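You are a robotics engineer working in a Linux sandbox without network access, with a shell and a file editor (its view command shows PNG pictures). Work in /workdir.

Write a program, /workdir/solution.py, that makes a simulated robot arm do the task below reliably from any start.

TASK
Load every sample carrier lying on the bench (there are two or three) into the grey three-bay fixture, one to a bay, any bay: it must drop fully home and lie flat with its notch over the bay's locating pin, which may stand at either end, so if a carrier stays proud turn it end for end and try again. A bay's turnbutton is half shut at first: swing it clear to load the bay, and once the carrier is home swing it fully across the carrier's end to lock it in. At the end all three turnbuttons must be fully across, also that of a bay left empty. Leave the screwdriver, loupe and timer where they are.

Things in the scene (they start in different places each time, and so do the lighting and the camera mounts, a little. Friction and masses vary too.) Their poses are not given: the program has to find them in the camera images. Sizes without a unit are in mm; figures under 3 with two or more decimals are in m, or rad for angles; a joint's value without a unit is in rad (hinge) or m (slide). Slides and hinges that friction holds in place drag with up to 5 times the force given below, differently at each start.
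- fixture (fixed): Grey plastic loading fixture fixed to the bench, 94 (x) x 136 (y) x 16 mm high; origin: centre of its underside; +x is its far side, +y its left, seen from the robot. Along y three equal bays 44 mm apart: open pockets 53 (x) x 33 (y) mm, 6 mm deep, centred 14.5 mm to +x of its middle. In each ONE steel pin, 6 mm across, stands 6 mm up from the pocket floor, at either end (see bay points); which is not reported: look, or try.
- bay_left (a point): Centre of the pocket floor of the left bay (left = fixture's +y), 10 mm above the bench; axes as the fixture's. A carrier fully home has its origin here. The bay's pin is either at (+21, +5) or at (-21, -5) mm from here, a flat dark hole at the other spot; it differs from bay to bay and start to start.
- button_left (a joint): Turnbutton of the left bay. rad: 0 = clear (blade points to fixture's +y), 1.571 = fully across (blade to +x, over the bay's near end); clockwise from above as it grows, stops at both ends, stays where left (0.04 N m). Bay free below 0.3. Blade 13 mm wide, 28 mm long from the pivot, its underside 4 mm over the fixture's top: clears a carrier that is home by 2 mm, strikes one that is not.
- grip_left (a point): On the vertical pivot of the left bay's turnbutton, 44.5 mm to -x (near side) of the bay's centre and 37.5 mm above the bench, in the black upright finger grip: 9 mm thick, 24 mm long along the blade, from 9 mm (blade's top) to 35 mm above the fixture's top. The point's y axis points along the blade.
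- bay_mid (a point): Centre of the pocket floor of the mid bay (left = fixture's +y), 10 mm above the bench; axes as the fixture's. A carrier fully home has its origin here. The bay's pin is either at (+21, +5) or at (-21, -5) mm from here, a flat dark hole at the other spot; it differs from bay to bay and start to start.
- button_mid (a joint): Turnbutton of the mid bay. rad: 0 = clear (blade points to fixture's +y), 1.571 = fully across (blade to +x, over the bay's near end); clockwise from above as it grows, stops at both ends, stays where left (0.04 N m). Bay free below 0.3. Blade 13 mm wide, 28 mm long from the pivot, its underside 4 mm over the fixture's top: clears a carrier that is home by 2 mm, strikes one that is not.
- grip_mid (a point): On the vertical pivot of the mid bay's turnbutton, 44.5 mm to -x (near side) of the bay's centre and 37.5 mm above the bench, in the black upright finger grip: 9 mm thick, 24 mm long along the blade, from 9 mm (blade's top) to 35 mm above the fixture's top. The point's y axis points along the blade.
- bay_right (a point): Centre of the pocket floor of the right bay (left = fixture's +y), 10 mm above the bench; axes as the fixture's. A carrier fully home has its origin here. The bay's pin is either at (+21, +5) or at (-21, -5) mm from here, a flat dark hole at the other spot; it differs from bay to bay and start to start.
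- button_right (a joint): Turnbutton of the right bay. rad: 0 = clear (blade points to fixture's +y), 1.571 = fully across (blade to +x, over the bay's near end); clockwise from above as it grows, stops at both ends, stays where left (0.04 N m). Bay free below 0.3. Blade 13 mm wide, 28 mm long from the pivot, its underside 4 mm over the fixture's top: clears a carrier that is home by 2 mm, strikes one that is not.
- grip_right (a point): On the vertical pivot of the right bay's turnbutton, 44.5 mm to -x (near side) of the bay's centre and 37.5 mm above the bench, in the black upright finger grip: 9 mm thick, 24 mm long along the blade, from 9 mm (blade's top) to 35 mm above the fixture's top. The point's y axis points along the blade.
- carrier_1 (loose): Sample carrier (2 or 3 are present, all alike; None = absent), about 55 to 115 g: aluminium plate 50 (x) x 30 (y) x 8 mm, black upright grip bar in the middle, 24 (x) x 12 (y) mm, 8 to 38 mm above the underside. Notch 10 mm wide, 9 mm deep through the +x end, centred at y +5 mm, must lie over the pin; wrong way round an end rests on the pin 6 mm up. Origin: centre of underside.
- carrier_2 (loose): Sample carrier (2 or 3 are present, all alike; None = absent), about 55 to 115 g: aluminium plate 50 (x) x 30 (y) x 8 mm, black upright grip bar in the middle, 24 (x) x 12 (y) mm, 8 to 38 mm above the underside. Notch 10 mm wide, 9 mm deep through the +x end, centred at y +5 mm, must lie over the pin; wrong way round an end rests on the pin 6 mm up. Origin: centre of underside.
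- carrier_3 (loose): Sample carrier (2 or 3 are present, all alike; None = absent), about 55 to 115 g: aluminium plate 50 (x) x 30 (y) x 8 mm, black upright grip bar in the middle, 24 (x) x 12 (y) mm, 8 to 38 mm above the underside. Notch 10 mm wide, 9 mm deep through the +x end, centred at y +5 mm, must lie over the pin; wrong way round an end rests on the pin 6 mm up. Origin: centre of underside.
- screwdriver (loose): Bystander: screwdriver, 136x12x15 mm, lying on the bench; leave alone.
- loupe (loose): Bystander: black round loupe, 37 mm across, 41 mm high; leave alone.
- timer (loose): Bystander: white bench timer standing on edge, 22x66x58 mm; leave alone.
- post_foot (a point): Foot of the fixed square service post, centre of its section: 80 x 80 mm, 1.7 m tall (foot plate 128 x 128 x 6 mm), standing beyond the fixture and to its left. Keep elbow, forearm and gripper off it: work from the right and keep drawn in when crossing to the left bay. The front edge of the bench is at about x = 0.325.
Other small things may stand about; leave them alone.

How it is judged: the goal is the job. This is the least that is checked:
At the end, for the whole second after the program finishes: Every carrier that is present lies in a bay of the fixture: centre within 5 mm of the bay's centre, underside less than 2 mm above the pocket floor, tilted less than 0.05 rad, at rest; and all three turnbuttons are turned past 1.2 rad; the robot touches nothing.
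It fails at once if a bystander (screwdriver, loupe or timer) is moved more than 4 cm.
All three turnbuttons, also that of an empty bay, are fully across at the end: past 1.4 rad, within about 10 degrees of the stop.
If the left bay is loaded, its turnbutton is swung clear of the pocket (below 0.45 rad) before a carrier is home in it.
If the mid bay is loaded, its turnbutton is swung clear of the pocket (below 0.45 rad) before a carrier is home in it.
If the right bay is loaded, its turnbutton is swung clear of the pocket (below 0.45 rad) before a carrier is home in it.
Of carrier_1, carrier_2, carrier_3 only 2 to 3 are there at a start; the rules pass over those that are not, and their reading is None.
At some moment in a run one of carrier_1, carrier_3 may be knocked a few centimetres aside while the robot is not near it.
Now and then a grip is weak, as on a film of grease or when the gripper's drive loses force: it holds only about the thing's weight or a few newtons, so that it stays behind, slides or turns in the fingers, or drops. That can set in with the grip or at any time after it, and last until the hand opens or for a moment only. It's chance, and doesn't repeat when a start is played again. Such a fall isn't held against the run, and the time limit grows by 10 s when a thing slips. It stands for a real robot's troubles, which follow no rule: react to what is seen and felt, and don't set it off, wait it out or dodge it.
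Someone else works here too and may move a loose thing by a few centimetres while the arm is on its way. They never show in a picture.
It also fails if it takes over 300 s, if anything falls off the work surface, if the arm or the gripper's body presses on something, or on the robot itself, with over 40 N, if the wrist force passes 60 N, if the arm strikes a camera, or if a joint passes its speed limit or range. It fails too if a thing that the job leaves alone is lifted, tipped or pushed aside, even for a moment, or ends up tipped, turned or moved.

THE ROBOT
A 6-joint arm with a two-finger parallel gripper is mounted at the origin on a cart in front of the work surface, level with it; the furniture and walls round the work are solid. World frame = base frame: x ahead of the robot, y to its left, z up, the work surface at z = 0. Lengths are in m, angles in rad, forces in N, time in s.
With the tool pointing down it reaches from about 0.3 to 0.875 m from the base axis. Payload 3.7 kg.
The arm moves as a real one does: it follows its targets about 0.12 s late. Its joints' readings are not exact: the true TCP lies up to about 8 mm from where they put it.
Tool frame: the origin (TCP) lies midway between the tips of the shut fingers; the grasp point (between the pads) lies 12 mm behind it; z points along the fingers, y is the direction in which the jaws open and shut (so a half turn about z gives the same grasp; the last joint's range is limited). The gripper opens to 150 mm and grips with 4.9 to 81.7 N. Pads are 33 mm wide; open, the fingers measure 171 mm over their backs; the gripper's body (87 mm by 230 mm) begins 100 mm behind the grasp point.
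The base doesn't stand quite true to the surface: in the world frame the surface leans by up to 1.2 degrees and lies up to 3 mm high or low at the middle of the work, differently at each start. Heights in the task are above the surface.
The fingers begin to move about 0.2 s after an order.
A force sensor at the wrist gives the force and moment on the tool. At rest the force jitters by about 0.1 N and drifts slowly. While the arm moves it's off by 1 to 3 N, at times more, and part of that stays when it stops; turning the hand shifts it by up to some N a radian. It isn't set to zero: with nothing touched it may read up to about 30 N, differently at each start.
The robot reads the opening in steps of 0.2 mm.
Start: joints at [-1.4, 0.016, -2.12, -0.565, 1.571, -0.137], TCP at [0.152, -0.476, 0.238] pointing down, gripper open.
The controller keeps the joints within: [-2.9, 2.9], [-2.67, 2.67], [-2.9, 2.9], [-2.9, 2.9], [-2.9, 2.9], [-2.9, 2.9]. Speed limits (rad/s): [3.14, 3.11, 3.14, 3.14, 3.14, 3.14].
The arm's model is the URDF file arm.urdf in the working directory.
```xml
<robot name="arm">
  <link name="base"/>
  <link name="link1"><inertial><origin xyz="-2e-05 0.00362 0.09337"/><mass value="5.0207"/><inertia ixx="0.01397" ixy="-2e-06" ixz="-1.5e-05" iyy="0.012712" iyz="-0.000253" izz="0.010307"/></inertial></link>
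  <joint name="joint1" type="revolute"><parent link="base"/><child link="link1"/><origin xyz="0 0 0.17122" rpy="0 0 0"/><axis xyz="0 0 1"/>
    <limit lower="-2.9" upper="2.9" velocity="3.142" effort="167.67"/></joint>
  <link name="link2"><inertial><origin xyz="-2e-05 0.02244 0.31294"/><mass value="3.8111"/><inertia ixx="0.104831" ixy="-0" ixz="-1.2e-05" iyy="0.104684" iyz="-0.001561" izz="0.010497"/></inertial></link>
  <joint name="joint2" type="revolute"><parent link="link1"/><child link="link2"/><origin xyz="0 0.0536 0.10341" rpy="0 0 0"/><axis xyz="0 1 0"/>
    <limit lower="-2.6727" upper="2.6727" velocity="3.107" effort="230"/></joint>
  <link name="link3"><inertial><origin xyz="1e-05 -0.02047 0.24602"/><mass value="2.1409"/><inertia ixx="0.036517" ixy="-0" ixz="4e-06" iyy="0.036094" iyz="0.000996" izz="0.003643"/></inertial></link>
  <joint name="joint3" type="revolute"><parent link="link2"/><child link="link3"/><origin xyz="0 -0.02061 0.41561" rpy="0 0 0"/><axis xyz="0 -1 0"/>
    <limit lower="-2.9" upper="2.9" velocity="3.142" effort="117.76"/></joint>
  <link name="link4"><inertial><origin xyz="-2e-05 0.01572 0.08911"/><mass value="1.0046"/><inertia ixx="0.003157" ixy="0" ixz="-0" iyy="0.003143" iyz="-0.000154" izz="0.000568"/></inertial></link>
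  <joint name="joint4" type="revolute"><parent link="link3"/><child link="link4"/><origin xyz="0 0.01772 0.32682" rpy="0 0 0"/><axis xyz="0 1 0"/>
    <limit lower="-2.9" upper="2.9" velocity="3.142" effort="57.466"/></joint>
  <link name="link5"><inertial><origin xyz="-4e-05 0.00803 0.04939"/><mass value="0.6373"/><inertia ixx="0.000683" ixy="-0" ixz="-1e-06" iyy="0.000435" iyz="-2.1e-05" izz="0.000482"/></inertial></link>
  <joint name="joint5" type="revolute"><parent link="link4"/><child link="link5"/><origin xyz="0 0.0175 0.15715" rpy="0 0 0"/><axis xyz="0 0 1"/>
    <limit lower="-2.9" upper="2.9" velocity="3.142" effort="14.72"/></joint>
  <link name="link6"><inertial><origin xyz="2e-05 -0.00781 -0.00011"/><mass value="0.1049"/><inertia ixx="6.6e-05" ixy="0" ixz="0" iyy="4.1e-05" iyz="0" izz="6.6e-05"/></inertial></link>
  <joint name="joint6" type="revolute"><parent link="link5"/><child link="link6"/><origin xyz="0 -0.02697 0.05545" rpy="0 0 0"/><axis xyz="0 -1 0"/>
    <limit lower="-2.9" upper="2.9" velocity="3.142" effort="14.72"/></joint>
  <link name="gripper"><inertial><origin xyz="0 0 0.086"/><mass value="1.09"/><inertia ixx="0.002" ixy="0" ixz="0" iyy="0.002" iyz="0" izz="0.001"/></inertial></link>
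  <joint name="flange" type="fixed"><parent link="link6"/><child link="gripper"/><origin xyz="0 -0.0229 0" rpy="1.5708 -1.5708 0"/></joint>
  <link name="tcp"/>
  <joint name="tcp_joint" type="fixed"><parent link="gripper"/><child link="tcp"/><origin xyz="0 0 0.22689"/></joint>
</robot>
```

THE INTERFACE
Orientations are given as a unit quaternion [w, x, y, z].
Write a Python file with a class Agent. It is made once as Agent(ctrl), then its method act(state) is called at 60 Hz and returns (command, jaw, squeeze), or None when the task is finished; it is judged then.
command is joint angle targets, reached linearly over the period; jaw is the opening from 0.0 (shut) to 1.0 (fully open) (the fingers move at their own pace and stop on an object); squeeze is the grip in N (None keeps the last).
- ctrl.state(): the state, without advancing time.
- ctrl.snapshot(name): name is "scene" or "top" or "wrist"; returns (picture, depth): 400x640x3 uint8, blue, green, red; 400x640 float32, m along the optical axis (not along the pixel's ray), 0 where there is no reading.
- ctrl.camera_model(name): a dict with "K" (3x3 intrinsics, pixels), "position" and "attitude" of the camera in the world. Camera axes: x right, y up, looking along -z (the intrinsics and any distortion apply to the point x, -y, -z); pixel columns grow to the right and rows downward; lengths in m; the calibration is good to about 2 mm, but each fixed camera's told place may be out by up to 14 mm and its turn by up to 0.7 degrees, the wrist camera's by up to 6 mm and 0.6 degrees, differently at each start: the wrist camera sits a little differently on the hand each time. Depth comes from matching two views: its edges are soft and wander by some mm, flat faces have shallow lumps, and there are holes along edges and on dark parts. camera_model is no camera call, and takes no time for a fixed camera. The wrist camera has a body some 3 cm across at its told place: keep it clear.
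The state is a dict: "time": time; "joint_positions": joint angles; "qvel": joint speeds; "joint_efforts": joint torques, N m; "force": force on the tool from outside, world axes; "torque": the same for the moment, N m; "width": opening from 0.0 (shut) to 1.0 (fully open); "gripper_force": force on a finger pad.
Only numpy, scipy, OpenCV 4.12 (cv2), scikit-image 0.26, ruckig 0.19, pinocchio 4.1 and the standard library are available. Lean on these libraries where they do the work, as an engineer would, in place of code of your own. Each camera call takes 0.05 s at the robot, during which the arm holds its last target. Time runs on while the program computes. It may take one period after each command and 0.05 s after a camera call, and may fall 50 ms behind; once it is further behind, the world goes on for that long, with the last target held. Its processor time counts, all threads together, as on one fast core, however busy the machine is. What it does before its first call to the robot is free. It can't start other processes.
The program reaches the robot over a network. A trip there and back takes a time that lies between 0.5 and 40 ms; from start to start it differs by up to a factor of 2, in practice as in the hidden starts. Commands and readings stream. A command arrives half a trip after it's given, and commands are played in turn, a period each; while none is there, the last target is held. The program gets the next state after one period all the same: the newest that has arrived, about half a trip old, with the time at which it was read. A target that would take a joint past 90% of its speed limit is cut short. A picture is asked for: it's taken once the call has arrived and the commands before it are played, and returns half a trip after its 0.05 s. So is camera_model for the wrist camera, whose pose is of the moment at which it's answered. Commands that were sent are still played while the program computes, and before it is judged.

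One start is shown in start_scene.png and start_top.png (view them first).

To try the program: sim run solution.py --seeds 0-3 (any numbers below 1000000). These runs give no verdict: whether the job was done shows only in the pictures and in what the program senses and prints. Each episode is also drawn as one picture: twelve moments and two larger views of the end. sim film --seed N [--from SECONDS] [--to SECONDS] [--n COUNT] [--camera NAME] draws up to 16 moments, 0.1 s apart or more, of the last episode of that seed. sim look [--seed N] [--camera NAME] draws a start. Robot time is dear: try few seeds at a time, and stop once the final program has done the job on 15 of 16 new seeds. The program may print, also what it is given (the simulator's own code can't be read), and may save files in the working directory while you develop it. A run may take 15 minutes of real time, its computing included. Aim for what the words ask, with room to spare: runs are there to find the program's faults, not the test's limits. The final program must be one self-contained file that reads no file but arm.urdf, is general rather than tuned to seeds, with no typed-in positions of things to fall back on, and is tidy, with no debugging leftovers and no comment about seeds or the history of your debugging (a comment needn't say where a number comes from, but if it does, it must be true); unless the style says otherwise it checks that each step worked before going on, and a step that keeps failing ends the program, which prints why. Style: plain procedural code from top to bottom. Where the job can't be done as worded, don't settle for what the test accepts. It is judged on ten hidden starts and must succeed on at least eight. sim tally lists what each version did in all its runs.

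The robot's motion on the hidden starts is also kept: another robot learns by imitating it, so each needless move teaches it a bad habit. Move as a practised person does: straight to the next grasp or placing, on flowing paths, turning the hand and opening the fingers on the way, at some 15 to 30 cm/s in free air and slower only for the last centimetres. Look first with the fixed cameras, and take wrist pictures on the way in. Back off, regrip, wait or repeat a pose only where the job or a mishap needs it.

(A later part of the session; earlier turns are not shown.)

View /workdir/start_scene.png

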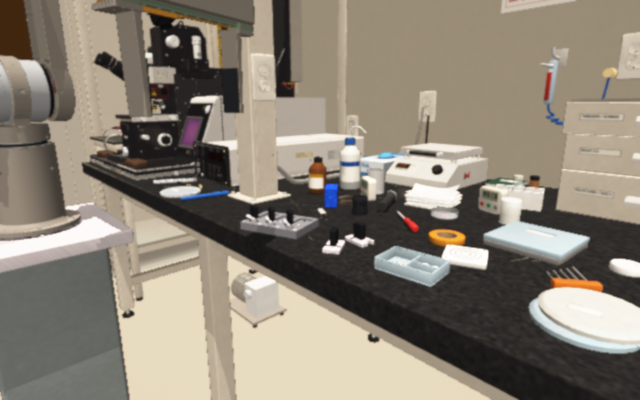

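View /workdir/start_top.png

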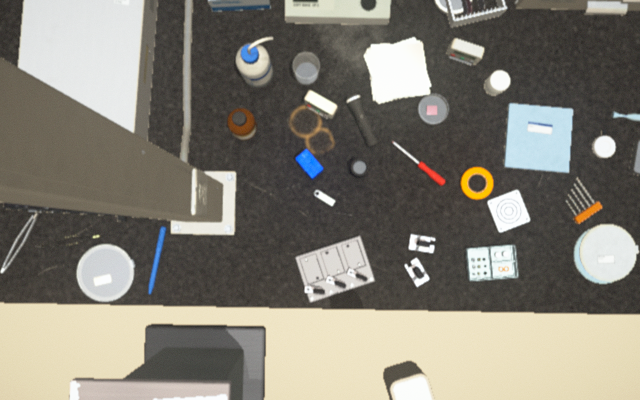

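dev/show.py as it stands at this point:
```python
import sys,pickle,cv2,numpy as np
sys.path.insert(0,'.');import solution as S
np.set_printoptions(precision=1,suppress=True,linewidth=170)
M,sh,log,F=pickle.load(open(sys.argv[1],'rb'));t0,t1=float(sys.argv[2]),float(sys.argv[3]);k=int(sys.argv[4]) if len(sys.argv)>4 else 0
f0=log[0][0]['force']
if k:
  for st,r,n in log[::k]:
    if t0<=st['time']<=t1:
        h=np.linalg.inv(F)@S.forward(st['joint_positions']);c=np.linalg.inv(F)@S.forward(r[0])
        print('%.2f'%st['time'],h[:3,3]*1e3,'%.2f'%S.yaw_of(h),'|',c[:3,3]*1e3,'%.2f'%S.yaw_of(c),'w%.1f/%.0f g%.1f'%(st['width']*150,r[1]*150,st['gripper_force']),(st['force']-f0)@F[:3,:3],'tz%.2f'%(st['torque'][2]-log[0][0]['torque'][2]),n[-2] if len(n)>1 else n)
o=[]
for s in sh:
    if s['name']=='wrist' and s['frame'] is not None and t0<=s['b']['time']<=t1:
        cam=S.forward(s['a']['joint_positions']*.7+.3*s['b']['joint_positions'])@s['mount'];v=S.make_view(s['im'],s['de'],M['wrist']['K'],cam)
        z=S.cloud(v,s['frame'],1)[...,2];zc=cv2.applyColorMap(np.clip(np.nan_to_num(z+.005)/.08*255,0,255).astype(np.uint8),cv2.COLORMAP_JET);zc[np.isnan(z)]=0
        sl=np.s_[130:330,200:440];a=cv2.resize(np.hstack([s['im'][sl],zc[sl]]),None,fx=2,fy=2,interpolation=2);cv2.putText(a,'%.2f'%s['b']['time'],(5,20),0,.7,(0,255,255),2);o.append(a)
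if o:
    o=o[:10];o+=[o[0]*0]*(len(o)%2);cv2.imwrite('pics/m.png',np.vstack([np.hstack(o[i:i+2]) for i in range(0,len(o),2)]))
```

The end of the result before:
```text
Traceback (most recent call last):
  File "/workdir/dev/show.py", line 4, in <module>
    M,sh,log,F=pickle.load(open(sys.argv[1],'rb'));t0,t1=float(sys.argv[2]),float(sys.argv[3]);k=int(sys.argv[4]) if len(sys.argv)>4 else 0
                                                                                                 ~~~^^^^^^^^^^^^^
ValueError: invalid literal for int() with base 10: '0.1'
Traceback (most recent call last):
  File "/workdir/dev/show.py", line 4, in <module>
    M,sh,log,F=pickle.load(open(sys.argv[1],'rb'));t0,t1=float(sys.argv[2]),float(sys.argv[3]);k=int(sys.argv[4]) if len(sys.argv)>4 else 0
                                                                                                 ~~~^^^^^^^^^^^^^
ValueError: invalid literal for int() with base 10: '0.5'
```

```bash
cd /workdir && export OMP_NUM_THREADS=1 OPENBLAS_NUM_THREADS=1; python dev/show.py data/r_474149.pk 12.9 15 6 | cut -c1-170; cp pics/m.png pics/m22.png; python dev/show.py data/r_466292.pk 13.5 27 30 | cut -c1-170
```

View /workdir/pics/m22.png

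View /workdir/pics/m.png

```text
12.97 [15.8 44.  77.8] 0.00 | [15.9 44.9 74.2] 0.00 w11.9/0 g25.0 [ 0.3 -0.  -1. ] tz0.32 sink
13.07 [15.9 43.5 76.9] -0.00 | [16.  44.8 67.9] 0.00 w11.9/0 g25.0 [-0.1 -0.2 -0.9] tz0.33 sink
13.17 [16.  43.6 72. ] -0.00 | [16.1 44.8 59.7] 0.00 w11.9/0 g25.0 [ 0.7 -0.4 -1. ] tz0.31 sink
13.27 [15.9 44.2 63.7] -0.00 | [16.1 44.7 51.4] 0.00 w11.9/0 g25.0 [ 0.4  0.  -0.8] tz0.31 sink
13.37 [15.9 44.7 54.7] -0.00 | [16.2 44.6 45.2] 0.00 w12.7/0 g0.0 [-0.   0.1  0. ] tz0.32 sink
13.47 [16.  44.9 47.3] -0.00 | [16.3 44.6 41.9] 0.00 w13.4/0 g0.0 [ 0.3 -0.5 -0.7] tz0.30 sink
13.64 [16.6 40.4 46. ] -0.00 | [16.3 44.1 45.9] 0.00 w13.4/26 g14.6 [-3.8  5.7 31.7] tz0.23 wait
13.74 [16.5 42.2 46.3] -0.00 | [16.4 43.5 45.9] 0.00 w13.4/26 g4.9 [-0.3  2.7 11.2] tz0.30 open_fingers
13.84 [16.6 42.6 46.3] -0.00 | [16.4 43.5 45.9] 0.00 w15.5/26 g6.0 [-0.1  4.1 13.4] tz0.30 open_fingers
14.01 [16.7 41.8 46.8] -0.00 | [16.4 43.5 46.3] 0.00 w25.5/26 g5.0 [-0.2  0.6 10.9] tz0.31 travel
14.11 [16.7 41.9 46.9] -0.00 | [16.3 43.5 51.9] 0.00 w25.9/26 g4.7 [ 0.2  0.3 10.2] tz0.31 travel
14.21 [16.2 44.2 47.9] -0.00 | [16.1 43.  63.7] 0.00 w26.1/26 g0.0 [ 0.1 -0.2 -0.2] tz0.32 travel
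14.38 [16.4 43.  63.4] 0.00 | [16.  40.  74.2] -0.01 w26.1/26 g0.0 [ 0.2 -0.4  0.6] tz0.31 travel
14.48 [16.4 42.1 69.6] -0.00 | [18.3 29.2 77.1] -0.06 w26.1/26 g0.0 [ 0.5  0.9 -0.3] tz0.33 travel
14.58 [17.9 34.7 75.7] -0.04 | [21.6  9.6 76. ] -0.20 w26.1/26 g0.0 [0.7 1.2 0.5] tz0.31 travel
14.68 [21.1 18.3 77.8] -0.14 | [ 24.2 -12.3  76.1] -0.40 w26.1/26 g0.0 [ 0.3  1.  -0.5] tz0.29 travel
14.78 [23.9 -2.3 77.1] -0.31 | [ 26.9 -34.1  76.3] -0.62 w26.1/26 g0.0 [-0.3  0.2  0.2] tz0.22 travel
14.88 [ 26.6 -24.   76.9] -0.52 | [ 29.5 -55.9  76.5] -0.84 w26.1/26 g0.0 [-1.3  0.1 -1.1] tz0.18 travel
14.98 [ 29.2 -45.9  77.1] -0.74 | [ 32.1 -77.7  76.7] -1.06 w26.1/26 g0.0 [0.8 1.3 0.4] tz0.11 travel
13.59 [16.9 -0.2 65.6] -0.00 | [17.   0.6 53. ] -0.00 w11.9/0 g25.0 [-0.5  0.  -0.3] tz-0.10 sink
14.17 [17.5  0.2 38.8] -0.00 | [18.  -0.8 38.1] -0.00 w13.4/0 g0.6 [-0.3 -0.   0.9] tz-0.11 sink
14.73 [18.  -0.7 38.1] -0.00 | [17.9 -0.7 40.3] -0.00 w25.9/26 g0.0 [-0.3  0.4  0.4] tz-0.12 travel
15.30 [15.8 -1.4 83.7] -0.05 | [12.5 -4.1 90.1] -0.10 w26.1/70 g0.0 [0.  0.6 0.9] tz-0.10 wait
15.80 [12.3 -4.1 90.1] -0.10 | [12.2 -4.3 90.1] -0.11 w68.2/70 g0.0 [-0.1  0.2  0.3] tz-0.10 rise
16.37 [12.8 -6.1 63. ] -0.04 | [12.9 -6.4 58.2] -0.03 w31.2/26 g0.0 [-0.   0.7 -1.1] tz-0.10 sink
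16.87 [13.  -6.6 52.5] -0.03 | [13.  -6.4 49.3] -0.03 w26.1/26 g0.0 [0.1 0.2 0.3] tz-0.11 sink
17.37 [13.1 -6.5 42.1] -0.03 | [13.2 -6.5 39.3] -0.03 w26.1/26 g0.0 [-0.2  0.3  0.4] tz-0.10 sink
17.87 [13.2 -6.5 35.7] -0.03 | [13.3 -6.5 35.8] -0.03 w26.1/0 g0.0 [-0.1  0.1  0.5] tz-0.10 close_fingers
18.37 [12.9 -5.6 36.3] -0.03 | [13.  -6.4 50.8] -0.03 w13.0/0 g23.4 [ 0.3 -0.1 -0.8] tz-0.10 travel
18.87 [ 12.4 -42.7  90.8] -0.03 | [ 10.6 -75.2  88.5] -0.03 w13.0/0 g23.4 [ 1.4  0.3 -0.8] tz-0.10 travel
19.37 [   9.  -154.6   90.8] -0.03 | [   8.2 -169.5   88.9] -0.03 w13.0/0 g23.4 [-0.2 -1.2 -0.8] tz-0.10 sink
19.87 [   8.8 -170.5   65.6] -0.03 | [   8.8 -170.9   51.6] -0.03 w13.0/0 g23.4 [ 0.4  0.2 -0.2] tz-0.11 sink
20.37 [   9.1 -171.3   38.9] -0.03 | [   9.1 -171.    35.5] -0.03 w13.0/0 g23.4 [-0.5  0.5 -0.5] tz-0.10 sink
20.87 [   9.2 -171.1   28.4] -0.03 | [   9.2 -171.1   25.5] -0.03 w13.0/0 g23.4 [-0.3 -0.1 -0.5] tz-0.10 sink
21.37 [   9.3 -171.2   24.9] -0.03 | [   9.2 -171.1   25.9] -0.03 w24.2/26 g0.0 [-0.1  0.1  0.3] tz-0.11 travel
21.93 [   8.5 -170.2   69.8] -0.03 | [  10.9 -168.7   76. ] -0.02 w26.1/26 g0.0 [-0.1  0.6 -0.3] tz-0.11 come_down
22.43 [  11.2 -168.2   29.3] -0.02 | [  11.9 -169.2   17.9] -0.02 w26.1/0 g0.0 [-0.1  0.5 -0.9] tz-0.11 close_fingers
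23.00 [  11.8 -168.9   16.9] -0.02 | [  11.8 -169.2   19.3] -0.02 w11.9/0 g25.0 [-0.1  0.1 -0.5] tz-0.11 travel
23.50 [  11.4 -167.7   74.4] -0.02 | [  11.4 -148.5   78.3] -0.02 w11.9/0 g25.0 [-0.2 -0.9  1.7] tz-0.11 travel
24.00 [ 13.4 -67.   77.9] -0.01 | [ 14.3 -33.7  77.5] -0.01 w11.9/0 g25.0 [-0.2  0.3 -0.1] tz-0.10 travel
24.57 [15.5 -1.7 77.4] -0.00 | [15.3 -0.4 69.9] -0.00 w11.9/0 g25.0 [-0.2 -0.2  0. ] tz-0.10 sink
25.07 [15.4 -0.  43.1] -0.00 | [15.8 -0.6 40.1] -0.00 w11.9/0 g25.0 [ 0.5 -0.  -0.5] tz-0.10 sink
25.64 [16.1 -0.7 33. ] -0.00 | [16.1 -0.7 30.1] -0.00 w11.9/0 g25.0 [ 0.1 -0.2 -0.5] tz-0.11 sink
26.14 [16.2 -0.7 26.3] -0.00 | [16.1 -0.7 26.3] -0.00 w11.9/26 g25.0 [ 0.   0.1 -0.1] tz-0.10 wait
26.71 [15.5  1.1 30.2] -0.00 | [15.7 -0.5 52.1] -0.00 w26.1/26 g0.0 [-0.2  0.3 -1.7] tz-0.11 travel
```

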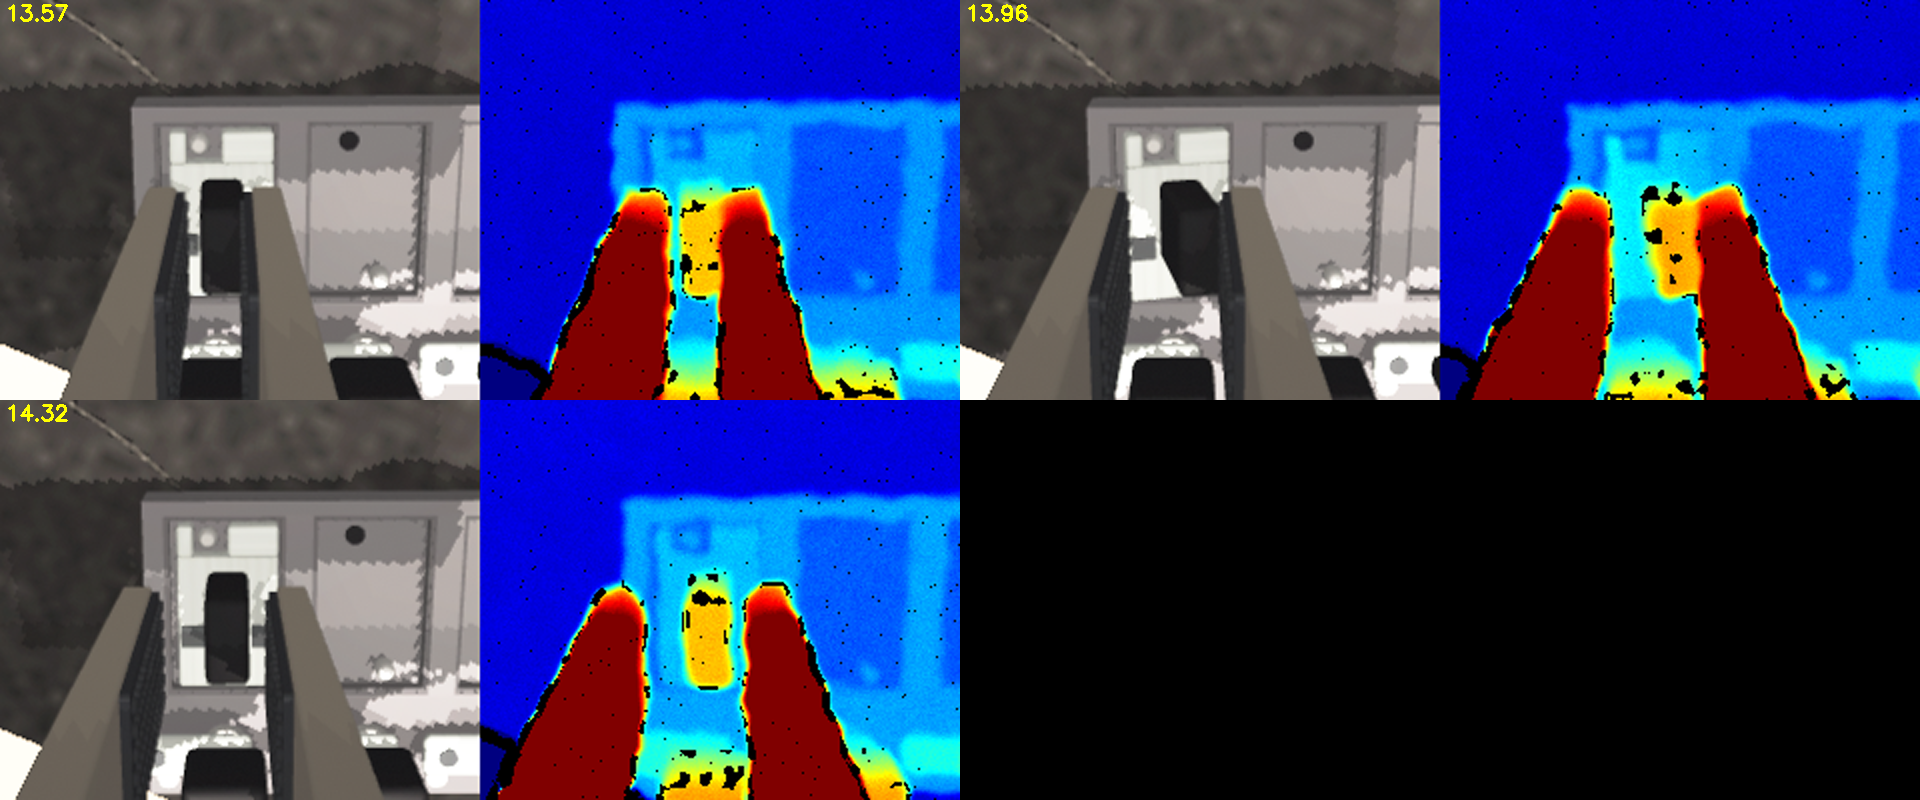

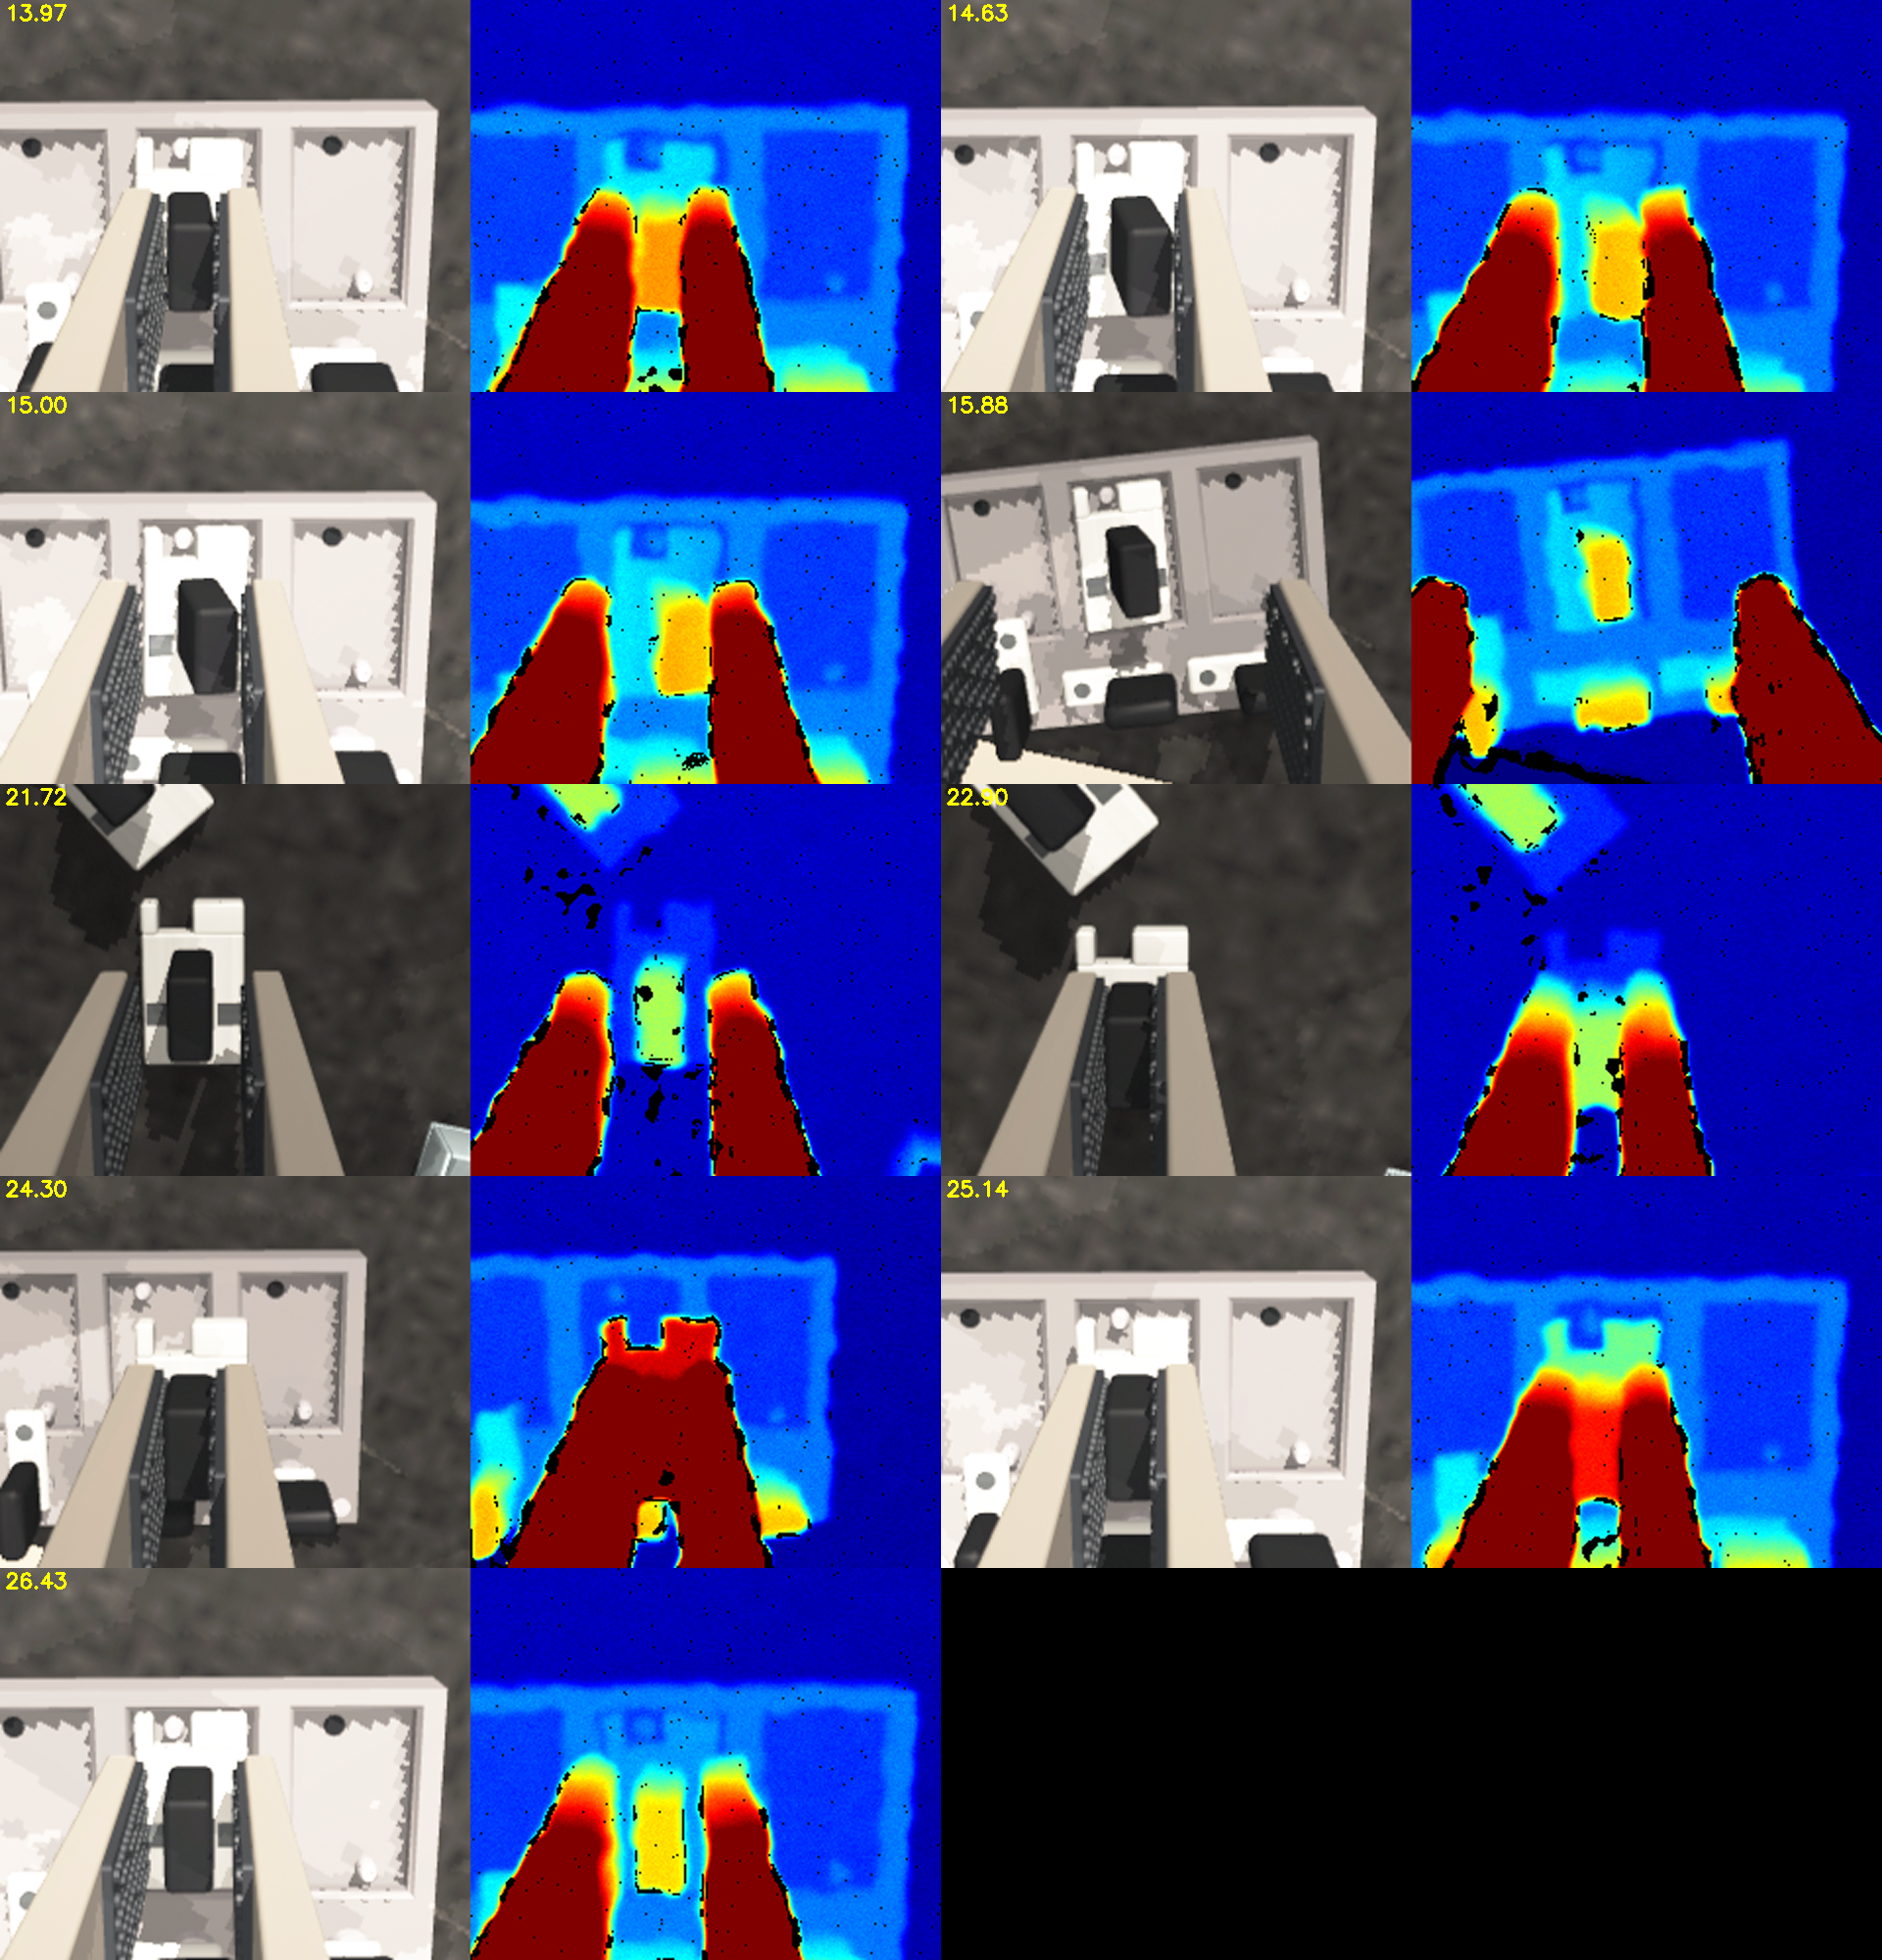

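```bash
cd /workdir && cat > dev/fault2.txt <<'EOF'

_rp=read_pins
def read_pins(robot,view):
    _rp(robot,view);robot.pin_is_far[1]=not robot.pin_is_far[1];print('FAULT pin mid ->',robot.pin_is_far[1])
_A2=Agent
class Agent(_A2):
    def __init__(s,c):
        super().__init__(c);s.n=0;s.was=False;s.t=0
    def act(s,st):
        r=super().act(st)
        if r is None:return r
        h=s.robot.free_force is not None
        if h and not s.was:s.n+=1;s.t=0
        s.was=h;s.t+=1
        if h and s.n in(2,5) and s.t>22 and r[1]==0:r=(r[0],(14 if s.n==2 else 19)/150,r[2])
        return r
_rb=read_button
def read_button(v,f,b):
    r=_rb(v,f,b)
    if _now[0]>1:print('read_button',b,np.round(r,2))
    return r
EOF
cat solution.py dev/wrap.txt dev/fault2.txt > dev/faulty2.py; sim run dev/faulty2.py --seeds 26-28 2>&1 | cut -c1-200
```

```text
seed 26: ran (61.51 s, 0.45 s of it while the program computed)
  peaks (forces smoothed over 0.04 s; joint_speed as a share of its limit): {'wrist_N': 26.15, 'joint_speed': 0.77}
  printed:
    1.59 FAULT pin mid -> True
    6.31 The mid turnbutton did not follow the hand; taking it again.
    6.89 read_button 1 [0.26 1.58]
    16.50 home True 232 121 [ 0.7 -1.3 -0.5  0.5]
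    23.10 home False 265 99 [-0.  -0.7  2.7  7. ]
    23.10 The carrier is not home in the mid bay; taking it again.
    25.21 home False 190 98 [ 0.8 -1.8  2.4 -0.5]
    34.79 The carrier has caught on the way in; feeling for the pocket.
    36.23 The carrier stands 5 mm proud of the mid bay; turning it end for end.
    40.28 home True 270 143 [ 1.2 -0.9 -0.2  0.1]
    47.00 home True 248 136 [ 1.6 -0.6 -0.2  0.4]
    50.29 The right turnbutton did not follow the hand; taking it again.
    50.88 read_button 2 [1.32 1.31]
    60.12 Done: 3 carriers are home and all turnbuttons are across.
    60.12 data/r_441872.pk
seed 27: ran (40.33 s, 0.67 s of it while the program computed)
  peaks (forces smoothed over 0.04 s; joint_speed as a share of its limit): {'wrist_N': 21.17, 'joint_speed': 0.79}; upsets: ['carrier_1 was moved 32 mm at 1.0 s']
  printed:
    1.68 FAULT pin mid -> False
    6.60 The mid turnbutton did not follow the hand; taking it again.
    7.18 read_button 1 [0.22 1.71]
    17.43 The carrier has caught on the way in; feeling for the pocket.
    18.86 The carrier stands 4 mm proud of the mid bay; turning it end for end.
    22.98 home True 259 151 [-0.6 -0.5 -0.3  0.2]
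    29.03 home True 248 134 [ 1.3 -0.7 -0.4  0.5]
    32.32 The right turnbutton did not follow the hand; taking it again.
    32.90 read_button 2 [1.36 1.32]
    38.73 Done: 2 carriers are home and all turnbuttons are across.
    38.73 data/r_439493.pk
seed 28: ran (48.91 s, 0.4 s of it while the program computed)
  peaks (forces smoothed over 0.04 s; joint_speed as a share of its limit): {'wrist_N': 19.98, 'joint_speed': 0.73}
  printed:
    1.62 FAULT pin mid -> True
    6.85 The mid turnbutton did not follow the hand; taking it again.
    7.43 read_button 1 [0.22 1.44]
    17.56 home True 208 138 [ 1.9 -0.8 -0.3  0.3]
    22.85 The carrier has caught on the way in; feeling for the pocket.
    24.28 The carrier stands 4 mm proud of the mid bay; turning it end for end.
    28.41 home True 256 141 [-0.1 -0.9 -0.3  0.7]
    34.59 home True 239 136 [ 1.5 -0.6 -0.4 -0. ]
    37.88 The right turnbutton did not follow the hand; taking it again.
    38.47 read_button 2 [1.4  1.44]
    47.55 Done: 3 carriers are home and all turnbuttons are across.
    47.55 data/r_418021.pk
seed 26 drawn, picture: /workdir/pics/film_81_26.png
seed 27 drawn, picture: /workdir/pics/film_81_27.png
seed 28 drawn, picture: /workdir/pics/film_81_28.png
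3 run
```

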